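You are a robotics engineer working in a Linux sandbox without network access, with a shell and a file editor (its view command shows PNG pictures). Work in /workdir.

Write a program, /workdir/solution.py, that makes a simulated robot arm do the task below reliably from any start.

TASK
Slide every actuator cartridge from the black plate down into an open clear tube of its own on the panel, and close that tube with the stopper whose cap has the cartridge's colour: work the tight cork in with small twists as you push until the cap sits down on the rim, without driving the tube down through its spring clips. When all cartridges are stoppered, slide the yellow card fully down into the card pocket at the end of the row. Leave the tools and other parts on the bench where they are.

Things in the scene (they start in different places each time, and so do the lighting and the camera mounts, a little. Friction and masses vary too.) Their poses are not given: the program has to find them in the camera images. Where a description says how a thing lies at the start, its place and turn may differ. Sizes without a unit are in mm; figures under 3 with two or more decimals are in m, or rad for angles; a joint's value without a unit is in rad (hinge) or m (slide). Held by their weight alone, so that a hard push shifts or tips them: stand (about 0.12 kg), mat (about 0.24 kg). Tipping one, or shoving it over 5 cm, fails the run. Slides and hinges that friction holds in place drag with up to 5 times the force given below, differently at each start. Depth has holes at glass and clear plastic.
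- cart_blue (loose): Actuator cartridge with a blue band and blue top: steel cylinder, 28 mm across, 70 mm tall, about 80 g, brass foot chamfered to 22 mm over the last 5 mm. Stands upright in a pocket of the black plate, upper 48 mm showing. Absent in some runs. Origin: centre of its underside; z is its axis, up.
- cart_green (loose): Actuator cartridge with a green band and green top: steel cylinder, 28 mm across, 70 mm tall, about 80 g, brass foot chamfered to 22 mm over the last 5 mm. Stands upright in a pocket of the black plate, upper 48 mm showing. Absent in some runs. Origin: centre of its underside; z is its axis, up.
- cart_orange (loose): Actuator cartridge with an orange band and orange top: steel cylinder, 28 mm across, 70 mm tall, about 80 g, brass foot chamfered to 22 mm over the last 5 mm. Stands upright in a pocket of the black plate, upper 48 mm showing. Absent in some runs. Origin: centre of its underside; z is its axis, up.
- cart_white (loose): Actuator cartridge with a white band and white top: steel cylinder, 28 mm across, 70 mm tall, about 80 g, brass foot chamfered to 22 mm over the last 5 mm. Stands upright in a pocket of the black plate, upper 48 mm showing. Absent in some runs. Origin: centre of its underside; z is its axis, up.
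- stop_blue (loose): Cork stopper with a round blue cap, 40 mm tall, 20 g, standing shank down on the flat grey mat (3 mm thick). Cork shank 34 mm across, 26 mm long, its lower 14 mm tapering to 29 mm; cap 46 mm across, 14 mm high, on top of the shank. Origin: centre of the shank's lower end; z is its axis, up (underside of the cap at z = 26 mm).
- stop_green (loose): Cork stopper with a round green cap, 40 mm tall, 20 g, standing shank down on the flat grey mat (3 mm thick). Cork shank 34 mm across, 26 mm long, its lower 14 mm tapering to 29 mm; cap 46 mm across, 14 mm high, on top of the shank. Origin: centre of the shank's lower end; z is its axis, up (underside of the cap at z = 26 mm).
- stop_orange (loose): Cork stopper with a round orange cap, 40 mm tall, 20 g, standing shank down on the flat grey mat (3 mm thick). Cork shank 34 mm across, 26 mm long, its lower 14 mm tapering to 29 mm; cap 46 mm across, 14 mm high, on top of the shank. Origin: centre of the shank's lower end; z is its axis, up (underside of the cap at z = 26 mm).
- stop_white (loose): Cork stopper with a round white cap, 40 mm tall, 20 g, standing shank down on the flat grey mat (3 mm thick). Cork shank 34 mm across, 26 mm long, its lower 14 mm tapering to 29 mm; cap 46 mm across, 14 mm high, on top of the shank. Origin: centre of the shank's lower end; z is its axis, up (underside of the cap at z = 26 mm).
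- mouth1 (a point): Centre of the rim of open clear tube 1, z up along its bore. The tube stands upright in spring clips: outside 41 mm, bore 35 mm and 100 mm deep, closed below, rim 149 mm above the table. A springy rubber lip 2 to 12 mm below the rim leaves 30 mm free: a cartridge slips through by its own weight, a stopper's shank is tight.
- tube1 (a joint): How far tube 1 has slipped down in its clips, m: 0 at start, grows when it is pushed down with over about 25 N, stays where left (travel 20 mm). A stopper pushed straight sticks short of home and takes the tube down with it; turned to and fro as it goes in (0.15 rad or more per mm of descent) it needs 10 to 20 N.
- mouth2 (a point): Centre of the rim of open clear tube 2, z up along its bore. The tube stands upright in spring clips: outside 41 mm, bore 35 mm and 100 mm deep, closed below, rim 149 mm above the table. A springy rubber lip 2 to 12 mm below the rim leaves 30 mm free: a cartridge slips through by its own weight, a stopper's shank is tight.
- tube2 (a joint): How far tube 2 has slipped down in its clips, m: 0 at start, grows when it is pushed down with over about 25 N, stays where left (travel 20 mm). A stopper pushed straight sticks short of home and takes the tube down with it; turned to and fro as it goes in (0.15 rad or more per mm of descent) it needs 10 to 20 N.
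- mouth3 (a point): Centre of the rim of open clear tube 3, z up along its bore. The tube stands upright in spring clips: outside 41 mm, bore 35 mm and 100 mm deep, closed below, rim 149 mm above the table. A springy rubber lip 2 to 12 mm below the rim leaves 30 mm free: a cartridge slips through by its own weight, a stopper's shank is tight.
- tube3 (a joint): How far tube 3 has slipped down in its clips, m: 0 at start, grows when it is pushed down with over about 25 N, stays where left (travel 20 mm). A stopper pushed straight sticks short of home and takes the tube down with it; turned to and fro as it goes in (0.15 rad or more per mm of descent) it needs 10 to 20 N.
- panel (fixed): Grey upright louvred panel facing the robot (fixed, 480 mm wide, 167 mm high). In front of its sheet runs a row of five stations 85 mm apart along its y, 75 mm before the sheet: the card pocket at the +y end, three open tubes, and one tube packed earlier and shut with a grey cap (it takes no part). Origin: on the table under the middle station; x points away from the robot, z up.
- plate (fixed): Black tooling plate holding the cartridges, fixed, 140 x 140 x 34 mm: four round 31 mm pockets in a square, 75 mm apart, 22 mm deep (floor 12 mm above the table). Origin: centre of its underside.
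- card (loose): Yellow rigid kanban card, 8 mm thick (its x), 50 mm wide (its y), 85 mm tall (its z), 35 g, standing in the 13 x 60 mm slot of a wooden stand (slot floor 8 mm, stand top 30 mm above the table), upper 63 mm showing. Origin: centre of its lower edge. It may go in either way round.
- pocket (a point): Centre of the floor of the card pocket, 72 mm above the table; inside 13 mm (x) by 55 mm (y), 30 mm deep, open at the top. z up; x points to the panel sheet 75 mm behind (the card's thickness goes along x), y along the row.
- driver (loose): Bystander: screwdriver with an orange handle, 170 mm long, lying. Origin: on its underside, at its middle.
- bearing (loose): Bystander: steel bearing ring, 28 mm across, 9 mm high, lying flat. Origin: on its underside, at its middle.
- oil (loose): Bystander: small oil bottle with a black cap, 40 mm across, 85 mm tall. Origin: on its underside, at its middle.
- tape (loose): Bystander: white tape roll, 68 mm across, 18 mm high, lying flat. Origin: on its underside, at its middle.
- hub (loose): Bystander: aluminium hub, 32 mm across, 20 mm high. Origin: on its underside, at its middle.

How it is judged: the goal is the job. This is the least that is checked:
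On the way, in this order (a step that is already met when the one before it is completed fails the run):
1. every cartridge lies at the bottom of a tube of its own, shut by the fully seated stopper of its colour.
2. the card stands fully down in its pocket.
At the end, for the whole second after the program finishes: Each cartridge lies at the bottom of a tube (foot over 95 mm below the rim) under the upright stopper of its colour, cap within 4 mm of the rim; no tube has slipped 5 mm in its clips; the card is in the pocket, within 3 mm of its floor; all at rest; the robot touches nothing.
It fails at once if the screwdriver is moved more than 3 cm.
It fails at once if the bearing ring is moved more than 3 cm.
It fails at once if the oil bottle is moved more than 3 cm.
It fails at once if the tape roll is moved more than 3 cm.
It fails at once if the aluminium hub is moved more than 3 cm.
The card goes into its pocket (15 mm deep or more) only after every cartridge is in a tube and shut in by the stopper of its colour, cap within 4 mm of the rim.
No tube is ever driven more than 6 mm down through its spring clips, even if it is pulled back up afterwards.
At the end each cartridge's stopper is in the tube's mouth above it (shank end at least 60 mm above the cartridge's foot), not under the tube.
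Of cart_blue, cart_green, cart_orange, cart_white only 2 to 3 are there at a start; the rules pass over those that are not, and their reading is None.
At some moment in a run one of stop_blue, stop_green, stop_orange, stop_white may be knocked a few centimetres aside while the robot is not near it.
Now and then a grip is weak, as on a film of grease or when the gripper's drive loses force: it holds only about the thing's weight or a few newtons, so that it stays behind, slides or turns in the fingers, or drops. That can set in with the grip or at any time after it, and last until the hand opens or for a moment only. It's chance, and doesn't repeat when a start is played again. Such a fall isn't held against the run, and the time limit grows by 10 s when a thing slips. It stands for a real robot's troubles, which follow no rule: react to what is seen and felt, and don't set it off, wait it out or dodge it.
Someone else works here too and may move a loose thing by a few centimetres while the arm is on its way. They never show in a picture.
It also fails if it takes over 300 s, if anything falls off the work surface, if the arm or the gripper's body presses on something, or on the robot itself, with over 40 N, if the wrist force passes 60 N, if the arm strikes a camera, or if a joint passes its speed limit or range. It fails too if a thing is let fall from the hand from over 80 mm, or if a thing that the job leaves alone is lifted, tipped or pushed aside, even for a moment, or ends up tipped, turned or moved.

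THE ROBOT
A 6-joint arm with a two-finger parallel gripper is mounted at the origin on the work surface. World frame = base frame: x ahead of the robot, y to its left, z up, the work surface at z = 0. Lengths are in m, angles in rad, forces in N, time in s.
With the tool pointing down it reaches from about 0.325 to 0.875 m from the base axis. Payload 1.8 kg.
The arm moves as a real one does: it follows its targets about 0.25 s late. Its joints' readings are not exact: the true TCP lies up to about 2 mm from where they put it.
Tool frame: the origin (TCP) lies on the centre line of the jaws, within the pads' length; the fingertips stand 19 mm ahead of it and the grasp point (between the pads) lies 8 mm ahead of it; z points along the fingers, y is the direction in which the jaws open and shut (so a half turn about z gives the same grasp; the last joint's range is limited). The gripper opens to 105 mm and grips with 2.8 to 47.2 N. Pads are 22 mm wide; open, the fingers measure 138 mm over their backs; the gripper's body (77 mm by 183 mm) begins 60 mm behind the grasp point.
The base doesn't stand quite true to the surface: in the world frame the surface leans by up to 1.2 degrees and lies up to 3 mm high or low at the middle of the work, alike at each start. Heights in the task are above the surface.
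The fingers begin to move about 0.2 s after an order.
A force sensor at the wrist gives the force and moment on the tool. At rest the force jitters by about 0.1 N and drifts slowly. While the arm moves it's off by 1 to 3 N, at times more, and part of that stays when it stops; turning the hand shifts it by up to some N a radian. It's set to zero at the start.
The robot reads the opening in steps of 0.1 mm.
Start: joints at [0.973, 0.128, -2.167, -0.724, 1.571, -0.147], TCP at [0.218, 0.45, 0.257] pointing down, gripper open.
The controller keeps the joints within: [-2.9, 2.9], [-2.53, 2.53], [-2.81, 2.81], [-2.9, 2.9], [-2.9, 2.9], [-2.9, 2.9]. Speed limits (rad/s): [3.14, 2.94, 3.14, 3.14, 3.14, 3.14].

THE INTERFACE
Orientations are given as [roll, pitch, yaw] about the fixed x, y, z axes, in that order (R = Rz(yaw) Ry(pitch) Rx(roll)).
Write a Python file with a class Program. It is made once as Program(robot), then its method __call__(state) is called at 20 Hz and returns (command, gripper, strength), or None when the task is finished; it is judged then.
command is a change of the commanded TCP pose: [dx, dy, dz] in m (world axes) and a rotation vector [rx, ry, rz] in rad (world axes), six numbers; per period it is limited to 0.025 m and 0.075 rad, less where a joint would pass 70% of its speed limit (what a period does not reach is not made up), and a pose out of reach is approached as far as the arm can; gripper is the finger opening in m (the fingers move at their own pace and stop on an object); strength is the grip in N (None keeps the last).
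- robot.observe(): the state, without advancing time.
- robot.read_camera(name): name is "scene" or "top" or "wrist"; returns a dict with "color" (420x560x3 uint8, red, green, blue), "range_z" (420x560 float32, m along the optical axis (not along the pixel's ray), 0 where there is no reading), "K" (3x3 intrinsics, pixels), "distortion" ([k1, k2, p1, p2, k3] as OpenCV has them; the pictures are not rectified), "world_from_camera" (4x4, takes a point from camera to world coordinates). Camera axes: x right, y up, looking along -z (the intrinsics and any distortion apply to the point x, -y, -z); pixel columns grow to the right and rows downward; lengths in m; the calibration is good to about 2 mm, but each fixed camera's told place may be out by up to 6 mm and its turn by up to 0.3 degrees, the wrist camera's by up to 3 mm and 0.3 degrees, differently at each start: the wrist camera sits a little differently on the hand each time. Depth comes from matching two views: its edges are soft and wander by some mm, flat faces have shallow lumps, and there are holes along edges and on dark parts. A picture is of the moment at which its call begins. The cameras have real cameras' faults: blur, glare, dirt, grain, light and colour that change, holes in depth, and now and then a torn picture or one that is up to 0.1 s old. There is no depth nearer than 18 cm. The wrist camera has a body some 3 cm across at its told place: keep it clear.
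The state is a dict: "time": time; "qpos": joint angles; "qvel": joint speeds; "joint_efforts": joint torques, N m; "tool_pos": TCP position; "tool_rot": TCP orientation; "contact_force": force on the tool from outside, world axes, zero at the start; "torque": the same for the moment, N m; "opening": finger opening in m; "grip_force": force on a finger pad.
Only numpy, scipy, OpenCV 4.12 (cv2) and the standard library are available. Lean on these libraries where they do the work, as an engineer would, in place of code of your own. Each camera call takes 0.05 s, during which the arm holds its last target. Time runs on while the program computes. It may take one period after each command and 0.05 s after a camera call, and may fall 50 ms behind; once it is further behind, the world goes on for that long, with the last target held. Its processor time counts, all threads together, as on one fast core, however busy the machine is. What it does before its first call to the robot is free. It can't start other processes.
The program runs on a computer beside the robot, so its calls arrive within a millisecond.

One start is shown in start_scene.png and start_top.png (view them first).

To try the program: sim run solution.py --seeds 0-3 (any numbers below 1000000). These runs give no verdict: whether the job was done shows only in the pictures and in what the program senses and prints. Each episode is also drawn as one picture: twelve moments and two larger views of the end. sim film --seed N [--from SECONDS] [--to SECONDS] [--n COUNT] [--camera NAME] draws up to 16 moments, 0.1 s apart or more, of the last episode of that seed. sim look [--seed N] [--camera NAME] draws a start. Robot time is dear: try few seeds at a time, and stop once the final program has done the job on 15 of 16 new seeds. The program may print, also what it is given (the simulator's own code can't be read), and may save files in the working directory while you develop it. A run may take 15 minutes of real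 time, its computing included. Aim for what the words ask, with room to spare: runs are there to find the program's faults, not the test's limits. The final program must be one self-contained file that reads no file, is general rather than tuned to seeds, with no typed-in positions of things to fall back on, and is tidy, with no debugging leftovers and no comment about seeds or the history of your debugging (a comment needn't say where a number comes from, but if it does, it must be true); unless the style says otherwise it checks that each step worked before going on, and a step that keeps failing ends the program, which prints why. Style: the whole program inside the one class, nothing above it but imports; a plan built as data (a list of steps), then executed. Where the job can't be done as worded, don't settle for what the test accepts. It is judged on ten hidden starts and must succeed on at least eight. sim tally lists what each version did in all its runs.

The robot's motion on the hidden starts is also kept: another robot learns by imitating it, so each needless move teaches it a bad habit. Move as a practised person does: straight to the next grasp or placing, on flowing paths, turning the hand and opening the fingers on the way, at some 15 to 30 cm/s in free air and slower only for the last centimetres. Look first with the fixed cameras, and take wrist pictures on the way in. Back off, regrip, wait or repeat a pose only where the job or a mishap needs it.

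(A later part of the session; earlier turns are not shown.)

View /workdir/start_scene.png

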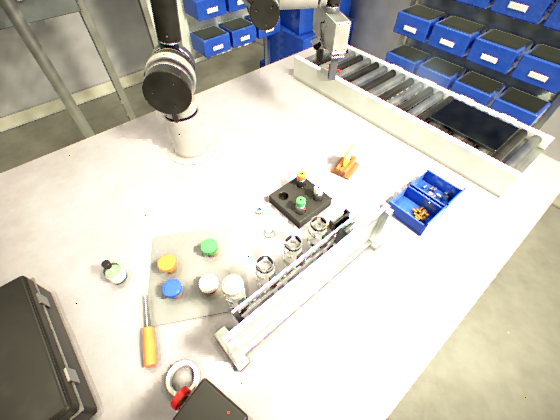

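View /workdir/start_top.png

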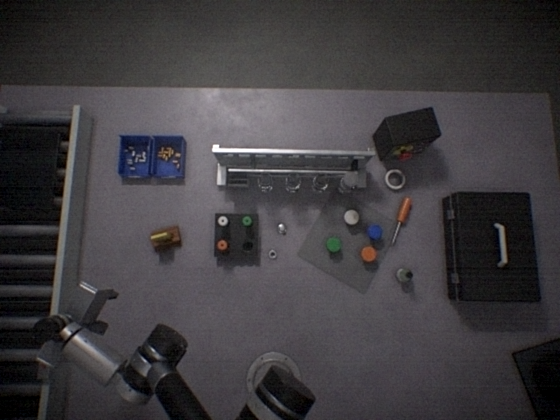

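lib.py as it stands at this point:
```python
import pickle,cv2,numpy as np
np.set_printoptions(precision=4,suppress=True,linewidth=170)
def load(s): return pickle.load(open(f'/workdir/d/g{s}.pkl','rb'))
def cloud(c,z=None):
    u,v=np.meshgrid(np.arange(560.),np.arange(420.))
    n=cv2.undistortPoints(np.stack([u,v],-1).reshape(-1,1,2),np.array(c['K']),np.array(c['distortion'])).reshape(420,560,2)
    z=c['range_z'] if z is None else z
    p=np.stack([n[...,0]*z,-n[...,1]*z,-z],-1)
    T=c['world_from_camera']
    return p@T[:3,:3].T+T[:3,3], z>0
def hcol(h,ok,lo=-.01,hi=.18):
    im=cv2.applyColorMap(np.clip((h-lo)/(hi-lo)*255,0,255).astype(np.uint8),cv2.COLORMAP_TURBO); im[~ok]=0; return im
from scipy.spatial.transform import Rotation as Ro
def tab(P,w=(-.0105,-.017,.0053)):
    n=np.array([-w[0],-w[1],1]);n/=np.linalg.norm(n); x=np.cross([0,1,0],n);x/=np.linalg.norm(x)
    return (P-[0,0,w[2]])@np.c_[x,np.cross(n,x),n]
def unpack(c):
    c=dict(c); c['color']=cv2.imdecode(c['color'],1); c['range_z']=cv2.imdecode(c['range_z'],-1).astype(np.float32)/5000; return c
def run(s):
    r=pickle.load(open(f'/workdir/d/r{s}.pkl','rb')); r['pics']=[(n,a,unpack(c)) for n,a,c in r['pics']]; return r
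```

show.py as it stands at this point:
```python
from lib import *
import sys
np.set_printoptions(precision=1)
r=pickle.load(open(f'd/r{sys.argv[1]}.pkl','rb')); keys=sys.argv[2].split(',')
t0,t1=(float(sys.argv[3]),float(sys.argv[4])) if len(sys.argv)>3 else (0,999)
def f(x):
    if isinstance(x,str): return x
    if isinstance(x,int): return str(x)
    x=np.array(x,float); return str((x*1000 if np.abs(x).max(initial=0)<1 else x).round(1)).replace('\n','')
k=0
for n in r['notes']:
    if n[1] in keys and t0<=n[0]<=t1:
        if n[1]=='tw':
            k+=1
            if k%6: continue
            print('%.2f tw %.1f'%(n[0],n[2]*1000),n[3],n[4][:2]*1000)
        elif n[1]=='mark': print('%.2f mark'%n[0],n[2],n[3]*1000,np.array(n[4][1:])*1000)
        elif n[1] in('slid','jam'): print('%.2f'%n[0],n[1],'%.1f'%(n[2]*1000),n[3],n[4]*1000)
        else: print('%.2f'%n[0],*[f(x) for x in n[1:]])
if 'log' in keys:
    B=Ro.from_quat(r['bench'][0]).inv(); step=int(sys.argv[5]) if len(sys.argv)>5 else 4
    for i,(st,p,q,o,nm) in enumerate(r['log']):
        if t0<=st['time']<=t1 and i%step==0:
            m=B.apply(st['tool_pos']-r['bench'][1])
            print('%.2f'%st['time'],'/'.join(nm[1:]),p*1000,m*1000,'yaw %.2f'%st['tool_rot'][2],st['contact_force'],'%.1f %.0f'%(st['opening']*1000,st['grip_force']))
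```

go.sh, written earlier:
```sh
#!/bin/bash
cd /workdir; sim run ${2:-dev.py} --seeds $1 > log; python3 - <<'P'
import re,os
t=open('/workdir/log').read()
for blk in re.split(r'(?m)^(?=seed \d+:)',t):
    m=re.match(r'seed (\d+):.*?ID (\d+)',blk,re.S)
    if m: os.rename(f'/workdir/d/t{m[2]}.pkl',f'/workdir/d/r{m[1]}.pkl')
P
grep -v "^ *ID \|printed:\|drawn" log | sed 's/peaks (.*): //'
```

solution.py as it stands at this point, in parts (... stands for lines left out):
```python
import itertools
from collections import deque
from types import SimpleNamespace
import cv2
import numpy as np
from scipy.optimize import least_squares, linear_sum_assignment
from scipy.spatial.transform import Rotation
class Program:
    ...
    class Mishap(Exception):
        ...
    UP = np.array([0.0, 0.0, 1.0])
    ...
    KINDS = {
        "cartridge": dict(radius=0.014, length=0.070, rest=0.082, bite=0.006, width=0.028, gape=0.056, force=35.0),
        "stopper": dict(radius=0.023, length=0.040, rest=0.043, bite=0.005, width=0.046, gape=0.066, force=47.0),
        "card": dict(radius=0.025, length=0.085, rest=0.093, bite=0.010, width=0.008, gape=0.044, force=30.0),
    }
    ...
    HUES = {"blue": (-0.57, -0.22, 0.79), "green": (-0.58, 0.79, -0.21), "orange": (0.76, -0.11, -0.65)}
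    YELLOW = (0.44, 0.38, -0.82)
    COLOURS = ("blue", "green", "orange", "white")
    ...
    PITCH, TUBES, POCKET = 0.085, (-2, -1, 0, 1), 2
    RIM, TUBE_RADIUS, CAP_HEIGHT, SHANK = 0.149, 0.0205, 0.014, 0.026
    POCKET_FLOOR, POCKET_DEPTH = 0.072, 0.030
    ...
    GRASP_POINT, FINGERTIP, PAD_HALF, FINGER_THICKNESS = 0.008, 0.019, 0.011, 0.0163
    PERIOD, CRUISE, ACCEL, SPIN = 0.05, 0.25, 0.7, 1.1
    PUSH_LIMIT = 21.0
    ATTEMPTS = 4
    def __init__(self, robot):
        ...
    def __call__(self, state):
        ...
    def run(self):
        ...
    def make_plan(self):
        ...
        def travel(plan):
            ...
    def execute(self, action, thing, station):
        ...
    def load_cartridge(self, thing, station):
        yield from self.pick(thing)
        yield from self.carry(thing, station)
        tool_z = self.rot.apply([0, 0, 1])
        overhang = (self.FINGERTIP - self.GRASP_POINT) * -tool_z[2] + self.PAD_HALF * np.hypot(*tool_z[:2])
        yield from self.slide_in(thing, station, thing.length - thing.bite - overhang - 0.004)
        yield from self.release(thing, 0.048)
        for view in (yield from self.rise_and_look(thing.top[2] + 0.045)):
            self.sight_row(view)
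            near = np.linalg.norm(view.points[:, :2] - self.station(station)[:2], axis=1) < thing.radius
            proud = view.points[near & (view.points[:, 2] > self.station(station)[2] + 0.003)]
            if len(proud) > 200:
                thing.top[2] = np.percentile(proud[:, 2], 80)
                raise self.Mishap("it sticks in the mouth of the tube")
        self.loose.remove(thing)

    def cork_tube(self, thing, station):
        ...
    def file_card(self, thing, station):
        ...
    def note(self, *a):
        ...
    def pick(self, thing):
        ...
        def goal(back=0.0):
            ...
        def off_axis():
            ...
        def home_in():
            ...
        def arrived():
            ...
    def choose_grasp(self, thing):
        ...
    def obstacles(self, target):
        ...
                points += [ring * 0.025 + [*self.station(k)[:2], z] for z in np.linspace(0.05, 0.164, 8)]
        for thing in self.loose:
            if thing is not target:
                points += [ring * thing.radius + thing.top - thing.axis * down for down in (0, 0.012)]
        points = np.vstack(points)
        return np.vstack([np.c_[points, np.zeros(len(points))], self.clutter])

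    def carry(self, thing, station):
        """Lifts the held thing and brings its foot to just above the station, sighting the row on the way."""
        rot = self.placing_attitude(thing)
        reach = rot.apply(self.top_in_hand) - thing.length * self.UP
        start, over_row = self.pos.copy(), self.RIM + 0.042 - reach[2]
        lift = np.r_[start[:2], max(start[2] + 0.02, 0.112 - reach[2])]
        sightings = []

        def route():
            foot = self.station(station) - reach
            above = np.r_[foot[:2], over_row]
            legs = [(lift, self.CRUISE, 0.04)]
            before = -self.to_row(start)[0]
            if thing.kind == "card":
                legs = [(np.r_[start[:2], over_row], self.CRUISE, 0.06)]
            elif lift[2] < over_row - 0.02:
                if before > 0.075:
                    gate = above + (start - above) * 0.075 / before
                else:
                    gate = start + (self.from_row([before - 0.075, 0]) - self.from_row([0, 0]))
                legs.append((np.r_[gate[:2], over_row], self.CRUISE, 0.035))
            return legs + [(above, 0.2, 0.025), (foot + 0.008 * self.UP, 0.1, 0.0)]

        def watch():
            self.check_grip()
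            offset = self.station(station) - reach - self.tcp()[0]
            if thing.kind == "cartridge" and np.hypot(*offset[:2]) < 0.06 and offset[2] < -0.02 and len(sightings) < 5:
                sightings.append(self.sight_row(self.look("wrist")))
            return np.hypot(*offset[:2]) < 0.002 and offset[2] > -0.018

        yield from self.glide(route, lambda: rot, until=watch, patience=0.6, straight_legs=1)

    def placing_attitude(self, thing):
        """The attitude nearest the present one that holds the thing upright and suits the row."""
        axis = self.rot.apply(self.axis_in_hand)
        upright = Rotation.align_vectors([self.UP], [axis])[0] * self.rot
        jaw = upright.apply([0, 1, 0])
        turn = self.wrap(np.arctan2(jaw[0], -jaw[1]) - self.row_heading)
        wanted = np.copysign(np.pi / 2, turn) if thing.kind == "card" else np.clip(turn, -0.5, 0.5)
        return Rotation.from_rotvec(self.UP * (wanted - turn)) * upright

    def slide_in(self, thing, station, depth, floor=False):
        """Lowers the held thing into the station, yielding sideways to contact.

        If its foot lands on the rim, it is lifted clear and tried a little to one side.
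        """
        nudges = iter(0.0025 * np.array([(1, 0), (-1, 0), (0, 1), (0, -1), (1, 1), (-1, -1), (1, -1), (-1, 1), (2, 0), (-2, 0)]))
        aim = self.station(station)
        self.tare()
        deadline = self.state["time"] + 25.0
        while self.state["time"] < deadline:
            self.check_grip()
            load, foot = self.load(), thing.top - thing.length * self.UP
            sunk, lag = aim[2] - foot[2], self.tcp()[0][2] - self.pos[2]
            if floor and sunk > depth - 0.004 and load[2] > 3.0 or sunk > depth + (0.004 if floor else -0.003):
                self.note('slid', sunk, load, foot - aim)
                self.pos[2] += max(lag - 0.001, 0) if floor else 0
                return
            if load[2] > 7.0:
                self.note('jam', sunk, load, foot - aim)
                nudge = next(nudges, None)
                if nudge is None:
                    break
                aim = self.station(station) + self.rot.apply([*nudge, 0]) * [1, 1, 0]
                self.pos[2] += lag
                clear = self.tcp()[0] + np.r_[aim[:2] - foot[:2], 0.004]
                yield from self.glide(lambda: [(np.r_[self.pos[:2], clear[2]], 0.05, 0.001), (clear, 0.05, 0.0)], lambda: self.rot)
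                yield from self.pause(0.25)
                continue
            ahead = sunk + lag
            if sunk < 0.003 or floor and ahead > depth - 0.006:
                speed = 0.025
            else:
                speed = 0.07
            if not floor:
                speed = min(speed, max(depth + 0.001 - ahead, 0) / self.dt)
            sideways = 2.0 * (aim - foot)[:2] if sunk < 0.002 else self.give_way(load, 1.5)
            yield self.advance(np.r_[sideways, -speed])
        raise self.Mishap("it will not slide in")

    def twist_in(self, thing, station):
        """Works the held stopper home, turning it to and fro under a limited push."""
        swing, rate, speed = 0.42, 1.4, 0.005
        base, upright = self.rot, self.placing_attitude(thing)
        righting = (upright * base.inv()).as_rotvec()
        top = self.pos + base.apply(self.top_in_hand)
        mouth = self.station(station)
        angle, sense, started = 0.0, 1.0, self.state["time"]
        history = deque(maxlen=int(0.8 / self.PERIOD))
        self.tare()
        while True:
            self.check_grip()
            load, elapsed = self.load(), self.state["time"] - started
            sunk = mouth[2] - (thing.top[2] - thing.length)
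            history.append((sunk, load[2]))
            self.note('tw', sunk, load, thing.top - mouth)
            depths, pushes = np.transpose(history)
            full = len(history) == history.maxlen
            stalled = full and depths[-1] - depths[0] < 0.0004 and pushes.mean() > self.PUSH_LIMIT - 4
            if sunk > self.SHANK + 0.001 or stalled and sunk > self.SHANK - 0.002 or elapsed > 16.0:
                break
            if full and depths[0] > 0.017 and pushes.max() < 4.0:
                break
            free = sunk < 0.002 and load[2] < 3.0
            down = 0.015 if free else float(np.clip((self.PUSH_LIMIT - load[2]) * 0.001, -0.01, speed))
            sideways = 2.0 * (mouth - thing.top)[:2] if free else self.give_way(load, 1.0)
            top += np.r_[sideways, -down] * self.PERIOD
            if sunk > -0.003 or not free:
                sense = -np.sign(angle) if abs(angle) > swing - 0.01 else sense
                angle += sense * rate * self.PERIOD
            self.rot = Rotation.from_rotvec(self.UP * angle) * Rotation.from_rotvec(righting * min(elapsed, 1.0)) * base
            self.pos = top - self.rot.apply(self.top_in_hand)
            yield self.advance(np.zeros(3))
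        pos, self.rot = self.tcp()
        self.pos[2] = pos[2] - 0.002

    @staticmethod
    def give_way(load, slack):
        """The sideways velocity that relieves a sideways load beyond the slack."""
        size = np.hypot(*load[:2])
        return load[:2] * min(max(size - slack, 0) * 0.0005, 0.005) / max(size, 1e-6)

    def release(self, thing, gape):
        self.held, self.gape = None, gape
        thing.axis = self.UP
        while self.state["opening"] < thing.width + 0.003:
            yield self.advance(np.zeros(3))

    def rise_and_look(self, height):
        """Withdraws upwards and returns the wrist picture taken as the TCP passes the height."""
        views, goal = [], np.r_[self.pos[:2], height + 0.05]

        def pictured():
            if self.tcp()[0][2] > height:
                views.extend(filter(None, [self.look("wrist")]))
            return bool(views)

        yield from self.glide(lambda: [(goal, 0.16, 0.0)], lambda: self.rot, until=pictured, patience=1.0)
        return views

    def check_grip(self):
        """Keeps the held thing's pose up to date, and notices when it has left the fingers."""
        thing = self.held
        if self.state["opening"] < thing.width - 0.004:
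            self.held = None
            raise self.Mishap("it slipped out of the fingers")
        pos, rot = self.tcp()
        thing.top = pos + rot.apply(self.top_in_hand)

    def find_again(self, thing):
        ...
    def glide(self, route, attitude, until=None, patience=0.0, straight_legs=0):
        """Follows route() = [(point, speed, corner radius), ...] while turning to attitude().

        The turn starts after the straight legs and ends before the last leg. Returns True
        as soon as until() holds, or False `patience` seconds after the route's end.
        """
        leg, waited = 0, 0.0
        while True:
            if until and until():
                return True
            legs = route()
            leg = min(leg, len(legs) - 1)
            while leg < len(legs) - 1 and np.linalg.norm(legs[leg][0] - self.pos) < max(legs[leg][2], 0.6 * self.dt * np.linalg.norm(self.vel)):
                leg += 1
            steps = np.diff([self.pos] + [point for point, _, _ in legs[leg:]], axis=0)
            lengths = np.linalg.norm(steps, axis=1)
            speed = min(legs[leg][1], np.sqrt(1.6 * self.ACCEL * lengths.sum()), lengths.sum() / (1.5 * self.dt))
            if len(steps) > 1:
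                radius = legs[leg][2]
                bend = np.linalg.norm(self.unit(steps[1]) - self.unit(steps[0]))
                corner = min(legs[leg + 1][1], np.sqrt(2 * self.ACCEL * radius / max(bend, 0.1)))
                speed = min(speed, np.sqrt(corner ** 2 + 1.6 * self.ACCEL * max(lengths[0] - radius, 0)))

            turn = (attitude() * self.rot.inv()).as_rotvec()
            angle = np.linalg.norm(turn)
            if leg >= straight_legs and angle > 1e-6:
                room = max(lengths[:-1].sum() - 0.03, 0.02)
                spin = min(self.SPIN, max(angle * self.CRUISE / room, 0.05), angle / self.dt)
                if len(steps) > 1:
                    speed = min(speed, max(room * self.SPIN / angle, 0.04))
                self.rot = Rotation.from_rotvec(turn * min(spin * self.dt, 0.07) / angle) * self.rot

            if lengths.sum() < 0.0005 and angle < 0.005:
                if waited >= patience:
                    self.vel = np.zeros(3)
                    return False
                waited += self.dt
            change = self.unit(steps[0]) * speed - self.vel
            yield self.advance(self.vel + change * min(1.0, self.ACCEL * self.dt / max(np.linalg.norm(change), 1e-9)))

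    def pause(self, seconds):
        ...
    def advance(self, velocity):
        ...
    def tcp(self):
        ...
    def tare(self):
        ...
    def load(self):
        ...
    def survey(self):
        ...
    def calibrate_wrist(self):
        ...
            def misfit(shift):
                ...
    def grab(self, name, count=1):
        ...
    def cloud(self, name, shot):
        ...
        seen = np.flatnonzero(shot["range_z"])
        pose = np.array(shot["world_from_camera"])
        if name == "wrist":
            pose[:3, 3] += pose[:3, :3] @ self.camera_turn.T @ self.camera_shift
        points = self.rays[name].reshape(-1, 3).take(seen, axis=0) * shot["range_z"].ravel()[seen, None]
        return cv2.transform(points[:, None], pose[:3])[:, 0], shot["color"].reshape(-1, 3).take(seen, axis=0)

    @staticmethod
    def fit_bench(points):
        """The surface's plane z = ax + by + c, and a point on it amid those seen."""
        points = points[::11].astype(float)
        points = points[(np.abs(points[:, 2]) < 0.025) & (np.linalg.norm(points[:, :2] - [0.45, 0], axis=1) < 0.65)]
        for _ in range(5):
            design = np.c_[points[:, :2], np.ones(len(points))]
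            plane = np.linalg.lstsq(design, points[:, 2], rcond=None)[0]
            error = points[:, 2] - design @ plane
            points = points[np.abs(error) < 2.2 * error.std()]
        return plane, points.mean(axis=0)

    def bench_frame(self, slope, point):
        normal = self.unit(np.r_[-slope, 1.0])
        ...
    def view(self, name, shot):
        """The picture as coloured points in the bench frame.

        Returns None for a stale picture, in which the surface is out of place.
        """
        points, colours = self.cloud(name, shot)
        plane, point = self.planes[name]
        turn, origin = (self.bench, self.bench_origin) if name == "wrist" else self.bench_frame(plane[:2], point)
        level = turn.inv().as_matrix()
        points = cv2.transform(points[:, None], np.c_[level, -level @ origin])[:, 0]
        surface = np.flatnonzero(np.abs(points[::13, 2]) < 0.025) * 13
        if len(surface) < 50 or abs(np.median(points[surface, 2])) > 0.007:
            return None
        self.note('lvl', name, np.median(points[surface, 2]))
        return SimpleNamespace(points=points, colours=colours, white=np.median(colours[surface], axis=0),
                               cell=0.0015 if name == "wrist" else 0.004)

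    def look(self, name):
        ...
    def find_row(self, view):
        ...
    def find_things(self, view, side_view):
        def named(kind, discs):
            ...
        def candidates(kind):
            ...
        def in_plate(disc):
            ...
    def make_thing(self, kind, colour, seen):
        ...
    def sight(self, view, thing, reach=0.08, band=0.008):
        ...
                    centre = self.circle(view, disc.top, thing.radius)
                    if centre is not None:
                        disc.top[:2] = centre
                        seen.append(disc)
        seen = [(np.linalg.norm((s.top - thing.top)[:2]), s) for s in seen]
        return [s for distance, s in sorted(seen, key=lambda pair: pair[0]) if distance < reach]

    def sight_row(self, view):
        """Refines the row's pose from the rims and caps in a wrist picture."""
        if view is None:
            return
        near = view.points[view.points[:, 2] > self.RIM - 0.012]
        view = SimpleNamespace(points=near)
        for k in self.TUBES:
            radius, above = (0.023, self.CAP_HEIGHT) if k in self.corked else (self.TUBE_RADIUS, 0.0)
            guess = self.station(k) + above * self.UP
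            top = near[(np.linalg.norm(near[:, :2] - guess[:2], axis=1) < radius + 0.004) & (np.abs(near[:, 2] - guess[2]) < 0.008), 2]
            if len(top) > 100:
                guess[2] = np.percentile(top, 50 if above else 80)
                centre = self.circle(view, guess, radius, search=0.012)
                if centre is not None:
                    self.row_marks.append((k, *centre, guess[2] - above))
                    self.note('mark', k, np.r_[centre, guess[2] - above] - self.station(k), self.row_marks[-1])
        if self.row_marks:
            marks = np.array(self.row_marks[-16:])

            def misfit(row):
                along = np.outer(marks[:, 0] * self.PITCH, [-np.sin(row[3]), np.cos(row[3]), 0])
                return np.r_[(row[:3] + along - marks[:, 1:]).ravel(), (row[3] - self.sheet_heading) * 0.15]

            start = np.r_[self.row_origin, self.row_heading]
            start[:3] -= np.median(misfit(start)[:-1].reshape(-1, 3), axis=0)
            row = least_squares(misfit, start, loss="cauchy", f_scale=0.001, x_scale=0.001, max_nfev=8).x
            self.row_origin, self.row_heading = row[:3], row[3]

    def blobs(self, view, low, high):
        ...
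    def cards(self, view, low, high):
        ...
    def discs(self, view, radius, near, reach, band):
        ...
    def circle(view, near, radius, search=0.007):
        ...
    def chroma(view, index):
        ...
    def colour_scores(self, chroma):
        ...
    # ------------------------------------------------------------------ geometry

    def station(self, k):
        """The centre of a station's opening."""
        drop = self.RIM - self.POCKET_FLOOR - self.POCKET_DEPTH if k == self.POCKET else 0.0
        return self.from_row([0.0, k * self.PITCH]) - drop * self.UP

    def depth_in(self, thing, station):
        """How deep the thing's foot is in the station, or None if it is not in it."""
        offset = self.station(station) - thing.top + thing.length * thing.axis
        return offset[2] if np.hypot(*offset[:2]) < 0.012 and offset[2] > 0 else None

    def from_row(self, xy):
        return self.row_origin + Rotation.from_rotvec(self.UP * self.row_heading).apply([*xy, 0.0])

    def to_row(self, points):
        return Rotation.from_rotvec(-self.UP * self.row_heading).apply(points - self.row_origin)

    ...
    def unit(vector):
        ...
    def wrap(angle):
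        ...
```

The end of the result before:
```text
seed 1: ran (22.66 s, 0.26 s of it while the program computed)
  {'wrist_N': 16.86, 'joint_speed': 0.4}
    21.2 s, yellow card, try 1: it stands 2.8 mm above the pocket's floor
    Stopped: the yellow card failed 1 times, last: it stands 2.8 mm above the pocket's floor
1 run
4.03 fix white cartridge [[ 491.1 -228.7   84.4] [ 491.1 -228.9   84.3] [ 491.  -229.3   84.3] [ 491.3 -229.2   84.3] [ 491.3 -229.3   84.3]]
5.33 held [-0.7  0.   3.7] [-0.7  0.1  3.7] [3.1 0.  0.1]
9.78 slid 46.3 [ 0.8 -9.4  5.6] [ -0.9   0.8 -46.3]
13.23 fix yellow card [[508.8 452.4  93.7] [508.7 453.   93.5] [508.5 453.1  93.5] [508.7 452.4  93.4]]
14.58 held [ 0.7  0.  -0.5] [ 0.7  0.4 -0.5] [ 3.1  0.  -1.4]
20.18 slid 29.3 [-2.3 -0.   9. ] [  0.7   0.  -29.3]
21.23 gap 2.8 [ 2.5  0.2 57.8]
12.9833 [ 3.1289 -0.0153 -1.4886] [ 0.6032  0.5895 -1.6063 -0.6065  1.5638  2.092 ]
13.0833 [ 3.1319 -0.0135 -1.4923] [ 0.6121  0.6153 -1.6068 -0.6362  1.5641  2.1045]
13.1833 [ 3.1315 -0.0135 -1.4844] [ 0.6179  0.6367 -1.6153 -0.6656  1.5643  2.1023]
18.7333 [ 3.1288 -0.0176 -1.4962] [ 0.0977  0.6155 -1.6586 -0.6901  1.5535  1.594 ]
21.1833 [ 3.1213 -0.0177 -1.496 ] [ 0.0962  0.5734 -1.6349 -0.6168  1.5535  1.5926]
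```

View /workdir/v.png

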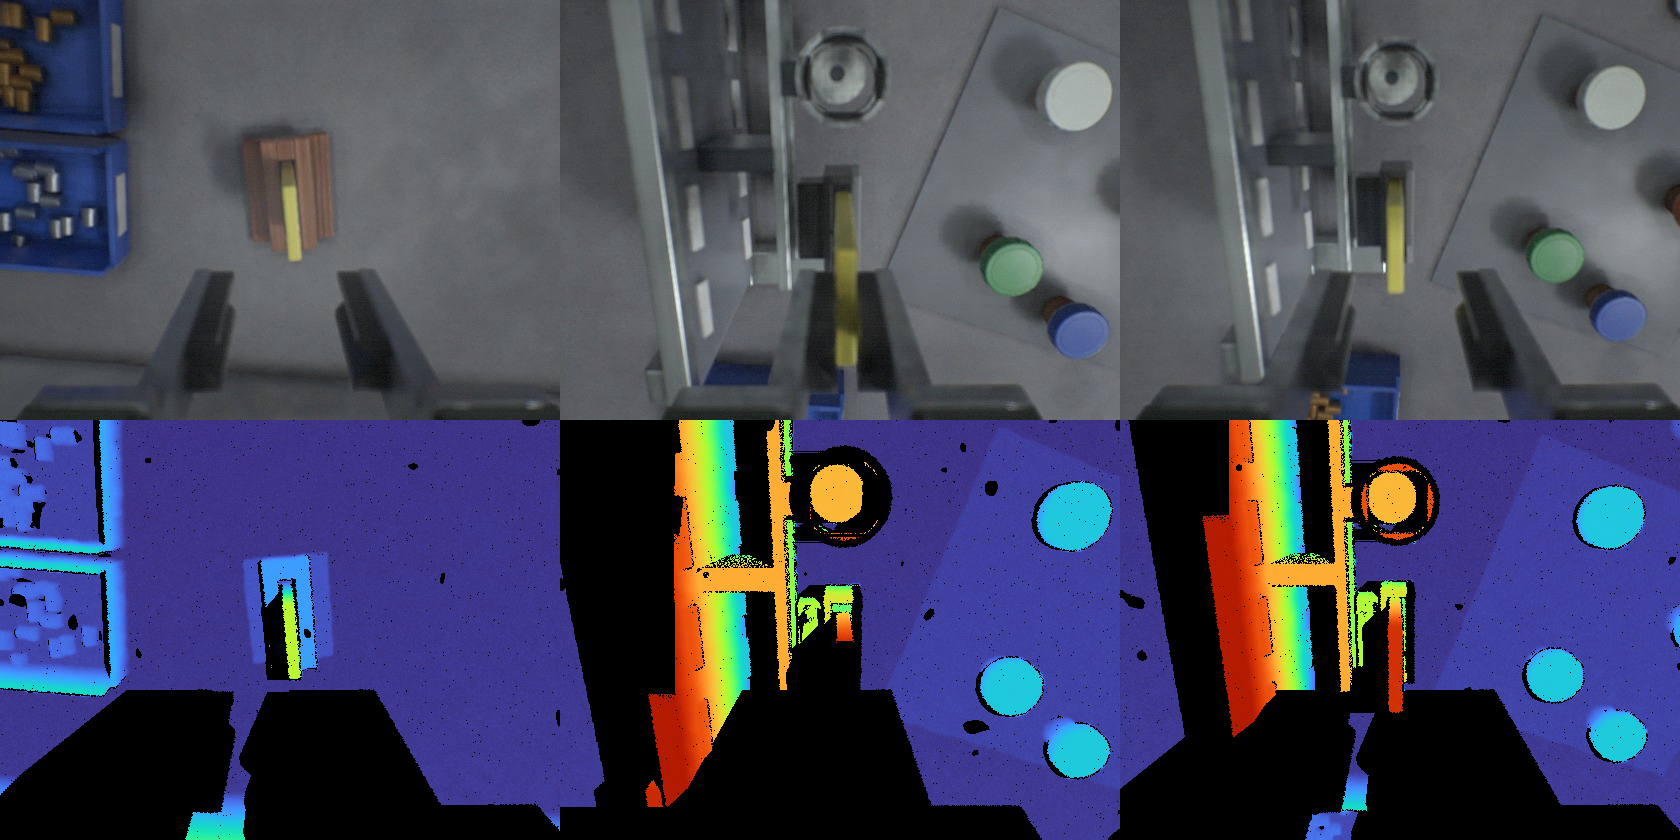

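```bash
cd /workdir; python3 - <<'E'
from lib import *
r=run(1); B=Ro.from_quat(r['bench'][0])
np.set_printoptions(precision=1)
for n,st,c in r['pics']:
    if n!='wrist': continue
    P,ok=cloud(c); Q=Ro.from_euler('xyz',st['tool_rot']).inv().apply(P[ok]-st['tool_pos']); 
    if st['opening']<.03:
        m=(abs(Q[:,1])<.003)&(Q[:,2]<.092)&(Q[:,0]<.05)&(Q[:,0]>-.02); q=Q[m]*1000
        print(st['time'],len(q),[ (z,round(np.median(q[abs(q[:,2]-z)<2,0]),1),int((abs(q[:,2]-z)<2).sum())) for z in range(44,92,4) if (abs(q[:,2]-z)<2).any()].__repr__().replace('np.float64',''))
    elif 10<st['time']<11.5:
        W=B.inv().apply(P[ok]-r['bench'][1]); m=np.linalg.norm(W[:,:2]-[.6665,.045],axis=1)<.013
        print('tube',np.histogram(W[m,2],np.arange(.1,.16,.005))[0])
E
```

```text
7.4833 335 [(44, (11.5), 37), (48, (11.4), 34), (52, (11.4), 34), (56, (11.2), 29), (60, (11.1), 36), (64, (11.2), 29), (68, (11.0), 16), (72, (9.8), 3), (76, (8.8), 2), (80, (7.7), 1)]
7.5833 336 [(44, (11.5), 34), (48, (11.3), 36), (52, (11.2), 36), (56, (11.0), 31), (60, (11.0), 35), (64, (11.2), 28), (68, (11.1), 15), (72, (10.1), 4), (76, (8.7), 2), (80, (7.3), 3), (88, (3.9), 1)]
7.6833 336 [(44, (11.6), 32), (48, (11.3), 38), (52, (11.1), 27), (56, (10.9), 29), (60, (10.8), 33), (64, (10.9), 32), (68, (11.1), 23), (72, (10.1), 2), (76, (8.4), 2), (80, (7.4), 2)]
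7.7833 346 [(44, (11.4), 36), (48, (11.5), 39), (52, (11.2), 33), (56, (11.2), 29), (60, (11.0), 33), (64, (10.8), 31), (68, (11.0), 23), (72, (10.3), 6), (76, (8.4), 3)]
7.8833 337 [(44, (11.2), 35), (48, (11.1), 35), (52, (11.0), 35), (56, (11.0), 32), (60, (10.8), 32), (64, (11.1), 35), (68, (11.0), 16), (72, (9.6), 8), (76, (8.8), 1), (80, (7.9), 1)]
tube [  0   0   0 665  87   7   3   5   1   0   0]
18.7333 279 [(44, (23.7), 25), (48, (23.6), 32), (52, (24.0), 33), (56, (24.3), 23), (60, (24.4), 27), (64, (24.4), 22), (68, (24.5), 18), (72, (24.4), 16), (76, (24.4), 14), (80, (24.2), 13), (84, (23.7), 7), (88, (20.8), 4)]
```

```bash
cd /workdir; python3 - <<'E'
s=open('solution.py').read()
def rep(a,b,n=1):
    global s
    assert s.count(a)>=1,a
    s=s.replace(a,b)
def between(a,b,new):
    global s
    i=s.index(a); j=s.index(b,i); s=s[:i]+new+s[j:]

between("        for view in (yield from self.rise_and_look(thing.top[2] + 0.045))","    def note(",'''        yield from self.withdraw(thing, station, self.inspect_cartridge)
        self.loose.remove(thing)

    def cork_tube(self, thing, station):
        yield from self.pick(thing)
        if not self.is_in(thing, station):
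            yield from self.carry(thing, station)
        yield from self.twist_in(thing, station)
        yield from self.release(thing, thing.gape)
        yield from self.withdraw(thing, station, self.inspect_seat)
        self.corked.add(station)
        self.loose.remove(thing)

    def file_card(self, thing, station):
        yield from self.pick(thing)
        yield from self.carry(thing, station)
        yield from self.slide_in(thing, station, self.POCKET_DEPTH, floor=True)
        yield from self.release(thing, thing.gape)
        yield from self.withdraw(thing, station, self.inspect_seat)

    def inspect_cartridge(self, view, thing, station):
        """What is wrong with the loaded cartridge, or None."""
        self.sight_row(view)
        heights = view.points[np.linalg.norm(view.points[:, :2] - self.station(station)[:2], axis=1) < thing.radius, 2]
        self.note('cart', int(np.sum(np.abs(heights - 0.119) < 0.006)), int(np.sum(heights > self.station(station)[2] + 0.003)))
        if np.sum(heights > self.station(station)[2] + 0.003) > 200:
            return "it sticks in the mouth of the tube"
        return None

    def inspect_seat(self, view, thing, station):
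        """What is wrong with the seating of a stopper or the card, or None."""
        seen = self.sight(view, thing, reach=0.02, band=0.012)
        if not seen:
            return "it is not seen in its place"
        thing.top = seen[0].top
        proud = self.CAP_HEIGHT if thing.kind == "stopper" else thing.length - self.POCKET_DEPTH
        gap = thing.top[2] - proud - self.station(station)[2]
        self.note('gap', gap, thing.top - self.station(station), view.level)
        if gap > (0.002 if thing.kind == "stopper" else 0.004):
            return f"it stands {gap * 1000:.1f} mm too high"
        return None

''')
rep("        self.note('lvl', name, np.median(points[surface, 2]))\n        return SimpleNamespace(points=points,","        return SimpleNamespace(level=np.median(points[surface, 2]), points=points,")
between("    def depth_in(","    def from_row",'''    def is_in(self, thing, station):
        """Whether the thing's foot is inside the station."""
        offset = self.station(station) - thing.top + thing.length * thing.axis
        return np.hypot(*offset[:2]) < 0.012 and offset[2] > 0

''')
between("    def carry(","    def placing_attitude",'''    def carry(self, thing, station):
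        """Lifts the held thing and brings its foot to just above the station.

        On the way the wrist camera checks how the thing hangs and sights the row.
        """
        start, pictures = self.pos.copy(), []

        def foot_offset():
            return self.placing_attitude(thing).apply(self.top_in_hand) - thing.length * self.UP

        def route():
            offset = foot_offset()
            goal = self.station(station) - offset
            height = self.RIM + 0.040 - offset[2]
            above = np.r_[goal[:2], height]
            legs = [(start + 0.024 * self.UP, 0.13, 0.004)]
            if thing.kind == "card" or start[2] > 0.14:
                legs.append((np.r_[start[:2], height], self.CRUISE, 0.06))
            else:
                # Clear the bench things first, then reach full height short of the tubes.
                before = -self.to_row(start)[0]
                if before > 0.075:
                    gate = above + (start - above) * 0.075 / before
                else:
                    gate = start + self.from_row([before - 0.075, 0]) - self.row_origin
                legs += [(np.r_[start[:2], 0.112 - offset[2]], self.CRUISE, 0.04), (np.r_[gate[:2], height], self.CRUISE, 0.035)]
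            return legs + [(above, self.CRUISE, 0.022), (goal + 0.016 * self.UP, 0.12, 0.002), (goal + 0.002 * self.UP, 0.05, 0.0)]

        def watch():
            self.check_grip()
            offset = self.station(station) - thing.top + thing.length * self.UP
            if thing.kind != "stopper" and np.hypot(*offset[:2]) < 0.07 and offset[2] < -0.02 and len(pictures) < 3:
                view = self.look("wrist")
                if view:
                    pictures.append(view)
                    self.sight_row(view)
                    self.sight_hold(view, thing)
            return np.linalg.norm(self.station(station) - foot_offset() - self.pos) < 0.005 and np.hypot(*offset[:2]) < 0.006

        yield from self.glide(route, lambda: self.placing_attitude(thing), until=watch, patience=0.6, straight_legs=2)

''')
between("    def slide_in(","    def twist_in",'''    def slide_in(self, thing, station, depth, floor=False):
        """Lowers the held thing into the station, to the depth or until it meets the floor.

        If its foot lands on the rim, it is lifted clear, looked at and tried a little to one side.
        """
        nudge = np.zeros(3)
        nudges = iter(0.002 * np.array([(0, 0, 0), (1, 0, 0), (-1, 0, 0), (0, 1, 0), (0, -1, 0), (2, 0, 0), (-2, 0, 0)]))
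        self.tare()
        deadline = self.state["time"] + 25.0
        while self.state["time"] < deadline:
            self.check_grip()
            load, miss = self.load(), self.station(station) + nudge - thing.top + thing.length * self.UP
            sunk, lag = miss[2], self.tcp()[0][2] - self.pos[2]
            stopped = load[2] > (3.0 if floor and sunk > depth - 0.004 else 7.0)
            if stopped and sunk > depth * 0.55 or sunk > depth + (0.008 if floor else -0.003):
                self.note('slid', sunk, load, miss)
                self.pos[2] += max(lag - 0.001, 0) if stopped else 0
                return
            if stopped:
                self.note('jam', sunk, load, miss)
                nudge = next(nudges, None)
                if nudge is None:
                    break
                self.pos[2] += lag
                clear = self.pos + (max(sunk, 0) + 0.008) * self.UP
                yield from self.glide(lambda: [(clear, 0.06, 0.0)], lambda: self.rot, patience=0.3)
                self.sight_hold(self.look("wrist"), thing)
                rot = self.placing_attitude(thing)
                clear = self.station(station) + nudge + (thing.length + 0.006) * self.UP - rot.apply(self.top_in_hand)
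                yield from self.glide(lambda: [(clear, 0.06, 0.0)], lambda: rot, patience=0.3)
                continue
            ahead = sunk + lag
            speed = 0.025 if sunk < 0.002 or floor and ahead > depth - 0.006 else 0.08
            if sunk < 0 and ahead > -0.001 and np.hypot(*miss[:2]) > 0.002:
                speed = 0.005
            if not floor:
                speed = min(speed, max(depth + 0.001 - ahead, 0) / self.dt)
            yield self.advance(np.r_[self.centring(miss, load), -speed])
        raise self.Mishap("it will not slide in")

''')
between("    @staticmethod\n    def give_way","    def release",'''    @staticmethod
    def centring(miss, load, slack=1.5):
        """The sideways velocity: towards the aim while free, and with the load once in contact."""
        size = np.hypot(*load[:2])
        if size < slack:
            return np.clip(1.2 * miss[:2], -0.003, 0.003)
        return load[:2] / size * min((size - slack) * 0.0006, 0.004)

''')
rep("sideways = 2.0 * (mouth - thing.top)[:2] if free else self.give_way(load, 1.0)","sideways = self.centring((mouth - thing.top) * (sunk < 0.008), load)")
rep("np.clip((self.PUSH_LIMIT - load[2]) * 0.001, -0.01, speed)","np.clip((self.PUSH_LIMIT - load[2]) * 0.0008, -0.01, speed)")
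rep("maxlen=int(0.8 / self.PERIOD)","maxlen=round(0.6 / self.PERIOD)")
rep("depths[-1] - depths[0] < 0.0004 and pushes.mean() > self.PUSH_LIMIT - 4","depths[-1] - depths[0] < 0.0005 and pushes.mean() > self.PUSH_LIMIT - 4")
between("    def rise_and_look","    def check_grip",'''    def withdraw(self, thing, station, inspect):
        """Rises from the released thing and inspects it with the wrist camera on the way up."""
        height = thing.top[2] + (0.045 if thing.kind == "cartridge" else 0.062)
        goal, faults = np.r_[self.pos[:2], height + 0.05], ["no picture of it could be had"]

        def passed():
            view = self.look("wrist") if self.tcp()[0][2] > height else None
            if view:
                faults.append(inspect(view, thing, station))
            return faults[-1] is None

        if not (yield from self.glide(lambda: [(goal, 0.16, 0.0)], lambda: self.rot, until=passed, patience=0.6)):
            raise self.Mishap(faults[-1])

''')
rep('''    def sight_row(self, view):''','''    def sight_hold(self, view, thing):
        """Corrects the hold if the cartridge or card has swung or slid between the pads.

        The lower part of its near side is just far enough from the camera to show in depth.
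        """
        if view is None:
            return
        pos, rot = self.tcp()
        local = rot.inv().apply(view.points[view.points[:, 2] > pos[2] - 0.11] - pos)
        side = np.cross([0, 1, 0], -self.axis_in_hand)
        pivot = self.top_in_hand - thing.bite * self.axis_in_hand
        along, out = (local - pivot) @ -self.axis_in_hand, (local - pivot) @ side - thing.radius
        face = (np.abs(local[:, 1]) < 0.003) & (np.abs(out) < 0.02) & (along > 0.02) & (along < thing.length - thing.bite - 0.01)
        if face.sum() > 80 and np.std(out[face] / along[face]) < 0.04:
            swing = np.median(out[face] / along[face])
            self.note('swing', swing)
            if abs(swing) > 0.03:
                self.axis_in_hand = self.unit(self.axis_in_hand - swing * side)
                self.top_in_hand = pivot + thing.bite * self.axis_in_hand

    def sight_row(self, view):''')
rep("has swung or slid between","has swung between")
rep('''            change = self.unit(steps[0]) * speed - self.vel
''','''            heading = steps[0]
            if leg > 0:
                # Steer for a point a little way ahead on the leg, to join it soon after the corner.
                line = self.unit(legs[leg][0] - legs[leg - 1][0])
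                heading = heading - line * max(heading @ line - 0.18 * speed - 0.005, 0)
            change = self.unit(heading) * speed - self.vel
''')
open('solution.py','w').write(s)
E
./go.sh 2-9; for s in 2 3 4 5 6 7 8 9; do echo "== $s"; python3 show.py $s slid,jam,gap,cart,swing | tr '\n' ';' ; echo; done
```

```text
seed 2: ran (77.81 s, 0.41 s of it while the program computed)
  {'wrist_N': 27.15, 'joint_speed': 0.49}; upsets: ['stop_white knocked at 68.7 s']
    Done.
seed 3: ran (80.93 s, 0.53 s of it while the program computed)
  {'wrist_N': 28.99, 'joint_speed': 0.45}; upsets: ['stop_white knocked at 36.8 s']
    54.4 s, white stopper, try 1: it is not where it was seen
    Done.
seed 4: ran (80.69 s, 0.44 s of it while the program computed)
  {'wrist_N': 28.24, 'joint_speed': 0.48}
    Done.
seed 5: ran (75.57 s, 0.42 s of it while the program computed)
  {'wrist_N': 25.87, 'joint_speed': 0.46}; upsets: ['stop_white knocked at 66.1 s']
    Done.
seed 6: ran (56.3 s, 0.35 s of it while the program computed)
  {'wrist_N': 25.31, 'joint_speed': 0.45}; upsets: ['stop_blue knocked at 25.3 s']
    Done.
seed 7: ran (115.57 s, 0.57 s of it while the program computed)
  {'wrist_N': 28.42, 'joint_speed': 0.46}; upsets: ['stop_green knocked at 33.3 s']
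    21.5 s, orange cartridge, try 1: it will not slide in
    35.9 s, orange cartridge, try 2: it will not slide in
    50.0 s, orange cartridge, try 3: it will not slide in
    87.6 s, green stopper, try 1: it is not where it was seen
    Done.
seed 8: ran (78.96 s, 0.41 s of it while the program computed)
  {'wrist_N': 25.95, 'joint_speed': 0.45}; upsets: ['stop_white knocked at 17.2 s']
    Done.
seed 9: ran (72.69 s, 0.39 s of it while the program computed)
  {'wrist_N': 29.64, 'joint_speed': 0.47}; upsets: ['stop_white knocked at 45.9 s']
    Done.
8 run
== 2
6.33 swing -2.3;6.42 swing -4.2;6.53 swing -3.4;8.18 slid 46.9 [-0.5  0.4  0.4] [ 0.7  0.2 46.9];9.12 cart 940 0;24.68 gap 1.5 [ 0.3  0.5 15.5] 0.9;29.57 swing -1.3;29.68 swing -0.8;29.77 swing -3.6;31.43 slid 47.1 [0.4 1.9 1.2] [ 0.6  0.3 47.1];32.38 cart 887 0;44.98 gap 0.9 [-0.3  0.5 14.9] 0.5;49.77 swing -2.0;49.88 swing 2.5;49.98 swing 1.7;51.62 slid 47.0 [-0.8  2.   0.9] [ 0.7  0.3 47. ];52.58 cart 828 0;67.62 gap -0.2 [ 0.2  0.4 13.8] 0.4;72.72 swing -11.0;72.83 swing -12.1;72.92 swing -7.6;74.78 slid 29.4 [-0.5 -0.8  3.1] [-0.2  0.1 29.4];75.83 gap 0.5 [ 1.9 -0.1 55.5] 0.2;
== 3
7.05 swing -15.1;7.15 swing -16.3;7.25 swing -16.5;8.90 slid 46.5 [ 0.  -3.8  1.4] [ 0.  -1.7 46.5];9.85 cart 845 0;24.00 gap 0.8 [-2.2 -0.3 14.8] -0.1;28.10 swing -12.9;28.20 swing -9.1;28.30 swing -12.2;30.05 slid 46.2 [-0.2 -4.3  2.7] [-0.3 -1.8 46.2];31.00 cart 764 0;44.10 gap -2.0 [ 3.1  0.5 12. ] -0.2;48.80 swing -14.1;48.90 swing -13.7;49.00 swing -11.2;50.65 slid 47.1 [ 0.2 -0.2 -0.1] [ 0.8 -1.5 47.1];51.60 cart 852 0;71.00 gap -0.7 [-1.   1.3 13.3] 1.3;75.80 swing -14.0;75.90 swing -9.5;76.00 swing -15.3;77.80 slid 29.0 [-1.3 -0.5  4.5] [ 0.2  0.1 29. ];78.85 gap 0.7 [ 1.7 -0.3 55.7] 1.2;
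== 4
5.85 swing 5.9;5.95 swing 2.4;6.05 swing 9.1;7.10 jam 5.0 [-0.6  5.4  8.3] [-1.3 -0.1  5. ];7.90 swing 37.4;9.15 jam 5.1 [-0.4  3.1  9.8] [-1.5  0.2  5.1];9.95 swing 28.3;11.85 slid 46.9 [-0.1 -0.5 -0.2] [ 1.  -1.8 46.9];12.80 cart 743 0;27.65 gap 1.6 [-0.9 -0.7 15.6] 1.7;33.25 swing 2.3;33.35 swing -0.1;33.45 swing 1.0;35.05 slid 47.3 [ 0.5 -0.3 -0.6] [ 0.7 -0.  47.3];36.00 cart 885 0;49.30 gap 0.9 [ 0.2 -0.7 14.9] 1.5;54.80 swing 2.6;54.90 swing 1.1;55.00 swing 5.5;56.70 slid 47.2 [-0.2  0.1 -0.1] [ 0.8  0.2 47.2];57.65 cart 896 0;70.90 gap 0.2 [ 1.   0.5 14.2] 1.0;75.60 swing -13.3;75.70 swing -12.6;75.80 swing -11.9;77.65 slid 28.6 [-1.7 -0.9  8.7] [-0.3  0.1 28.6];78.70 gap 1.4 [ 1.3 -0.  56.4] 1.0;
== 5
6.09 swing -0.5;6.19 swing -1.3;6.29 swing -3.1;8.04 slid 47.4 [0.  0.6 0.1] [ 0.7 -0.2 47.4];8.99 cart 860 0;21.29 gap 0.3 [ 0.2  1.4 14.3] 0.8;25.79 swing -6.9;25.89 swing -8.6;25.99 swing -7.1;27.74 slid 47.3 [-0.1 -0.5 -0.1] [ 0.7  0.1 47.3];28.69 cart 882 0;42.39 gap 0.2 [-0.2 -0.4 14.2] 0.7;46.59 swing -8.9;46.69 swing -8.8;46.79 swing -11.5;48.39 slid 47.3 [-0.3  0.4 -0.1] [ 0.6  0.2 47.3];49.34 cart 946 0;65.04 gap 0.1 [-0.6  0.3 14.1] 0.7;70.54 swing -24.3;70.64 swing -23.0;70.74 swing -24.5;72.54 slid 28.6 [-2.2  0.   8.5] [-0.2  0.  28.6];73.59 gap 1.2 [ 1.7  0.3 56.2] 0.7;
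== 6
7.49 swing -6.8;7.59 swing -11.2;7.69 swing -11.6;9.29 slid 47.2 [ 0.2 -0.1 -0.9] [ 0.4 -2.  47.2];10.24 cart 873 0;24.29 gap 1.4 [-0.2 -0.2 15.4] -0.4;29.44 swing 74.5;29.54 swing -0.6;29.64 swing -0.3;31.39 slid 45.5 [-0.6 -5.6  3.1] [ 0.3 -1.3 45.5];32.34 cart 775 0;45.54 gap 0.5 [ 0.  -0.5 14.5] -0.3;51.29 swing -9.6;51.39 swing -11.8;51.49 swing -7.5;53.34 slid 28.4 [-2.6 -2.7 10.1] [-0.3  0.1 28.4];54.39 gap 1.3 [ 2.6  0.  56.3] 1.8;
== 7
7.32 swing -13.9;7.42 swing -11.8;7.52 swing -11.6;8.42 jam 2.3 [-1.4  1.5  7.8] [-1.3 -0.7  2.3];9.17 swing -10.9;10.42 jam 2.5 [-1.6  1.7 10.2] [-1.8 -0.8  2.5];11.17 swing -15.2;12.27 jam 0.4 [-1.1  0.7  9.3] [-2.1  0.2  0.4];12.87 swing -14.4;14.02 jam 2.2 [-0.3  1.7  7.8] [-0.5 -0.6  2.2];14.62 swing -7.2;16.12 jam 6.4 [-0.9  4.7  9.4] [-1.3 -1.6  6.4];16.92 swing -13.5;18.02 jam -0.0 [-0.2  0.2  7.5] [-1.4  1.1 -0. ];18.62 swing -8.3;19.72 jam 0.1 [-2.2 -0.6  8.1] [-2.1 -0.6  0.1];20.27 swing -9.5;21.52 jam 0.1 [-1.2  1.1  9.9] [-0.4  1.   0.1];22.22 swing -10.9;22.32 swing -7.4;22.42 swing -10.2;23.17 jam 2.4 [-0.8  2.4  8.6] [-1.  -0.7  2.4];23.92 swing -12.8;25.07 jam 2.3 [-0.9  3.2  7.6] [-1.7 -0.3  2.3];25.82 swing -13.3;26.92 jam 0.2 [-0.4  1.5  9.4] [-2.1  0.6  0.2];27.52 swing -11.3;28.72 jam 2.7 [-0.7  3.  10.1] [-1.6 -1.2  2.7];29.47 swing -11.9;30.62 jam 2.2 [0.1 2.5 7.1] [-1.1  1.4  2.2];31.22 swing -15.8;32.37 jam -0.0 [-0.9  0.3  7.6] [-0.8  1.1 -0. ];32.97 swing -9.8;34.07 jam 0.1 [-1.6  0.6  7.2] [-2.1 -0.6  0.1];34.62 swing -12.0;35.87 jam 0.0 [-0.3  0.6  8.5] [0.2 0.9 0. ];36.57 swing -12.6;36.67 swing -13.4;36.77 swing -16.2;37.52 jam 2.3 [-0.1  1.8  7.1] [-0.7 -0.7  2.3];38.27 swing -11.4;39.37 jam 2.2 [-0.3  2.6  7.1] [-1.3 -0.5  2.2];39.97 swing -10.2;41.07 jam 0.2 [-0.3  1.3  9.3] [-2.1  0.6  0.2];41.67 swing -16.0;42.82 jam 2.4 [-0.   1.3  7.4] [-0.6 -1.5  2.4];43.42 swing -11.2;44.62 jam 2.3 [-0.3  2.4  8.1] [-1.4  1.5  2.3];45.37 swing -15.0;46.52 jam -0.0 [-0.1  0.1  7.3] [-0.8  1.1 -0. ];47.12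 swing -6.8;48.22 jam 0.1 [-1.3  0.4  7.3] [-2.1 -0.6  0.1];48.77 swing -11.0;50.02 jam 0.1 [0.3 0.3 8.5] [0.2 0.9 0.1];50.72 swing -12.1;50.82 swing -11.0;50.92 swing -14.2;52.42 slid 46.2 [-4.5 -7.8  6.2] [-0.3 -1.  46.2];53.37 cart 748 0;76.22 gap 0.1 [-1.5 -0.5 14.1] -0.0;81.32 swing -16.8;81.42 swing -15.3;81.52 swing -11.9;83.12 slid 47.0 [-0.7 -2.9  1.8] [ 0.3 -1.5 47. ];84.07 cart 834 0;104.27 gap 0.7 [ 0.3  0.2 14.7] -0.0;110.37 swing -14.1;110.47 swing -17.9;110.57 swing -12.9;112.37 slid 28.2 [-0.7  0.4  4. ] [-0.1  0.1 28.2];113.42 gap 1.8 [ 1.7  0.2 56.8] 0.3;
== 8
6.09 swing -10.2;6.19 swing -6.0;6.29 swing -13.9;7.99 slid 47.1 [0.  0.1 0.1] [ 0.7 -0.1 47.1];8.94 cart 923 0;22.54 gap 0.3 [-0.2 -0.3 14.3] -1.3;27.34 swing 0.5;27.44 swing 2.5;27.54 swing 3.6;29.29 slid 44.4 [-0.1  0.8  0. ] [ 0.7  0.4 44.4];30.24 cart 1156 0;45.94 gap 0.7 [-0.3 -0.4 14.7] -0.9;50.89 swing -12.4;50.99 swing -15.7;51.09 swing -10.7;52.79 slid 47.1 [-0.5  0.8  0.4] [ 0.7 -0.1 47.1];53.74 cart 924 0;67.34 gap -0.2 [-0.1  0.  13.8] -1.3;73.89 swing -17.8;73.99 swing -26.9;74.09 swing -20.4;75.94 slid 28.4 [-1.2  0.8  7.7] [-0.5 -0.  28.4];76.99 gap 1.2 [ 1.8 -0.3 56.2] -0.8;
== 9
5.89 swing -15.2;5.99 swing -15.3;6.09 swing -22.3;7.64 slid 47.1 [-0.1 -0.3 -0.1] [ 0.7 -0.  47.1];8.59 cart 874 0;21.79 gap 0.3 [ 0.2 -0.1 14.3] 1.4;26.14 swing -21.6;26.24 swing -23.3;26.34 swing -22.0;27.99 slid 47.1 [-0.3 -0.2 -0.6] [ 0.7 -0.4 47.1];28.94 cart 938 0;41.64 gap -0.1 [ 0.2  0.6 13.9] 1.7;46.34 swing -32.9;46.44 swing -3.5;46.54 swing 24.5;48.19 slid 44.7 [ 0.  -0.3 -0.1] [ 0.7  0.2 44.7];49.14 cart 1216 0;62.24 gap -1.7 [-1.5 -0.4 12.3] 1.0;67.64 swing -33.5;67.74 swing -5.1;67.84 swing -7.1;69.69 slid 28.8 [-1.9  0.5  7.5] [-0.7  0.1 28.8];70.74 gap 0.4 [ 2.6  1.6 55.4] 0.6;
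```

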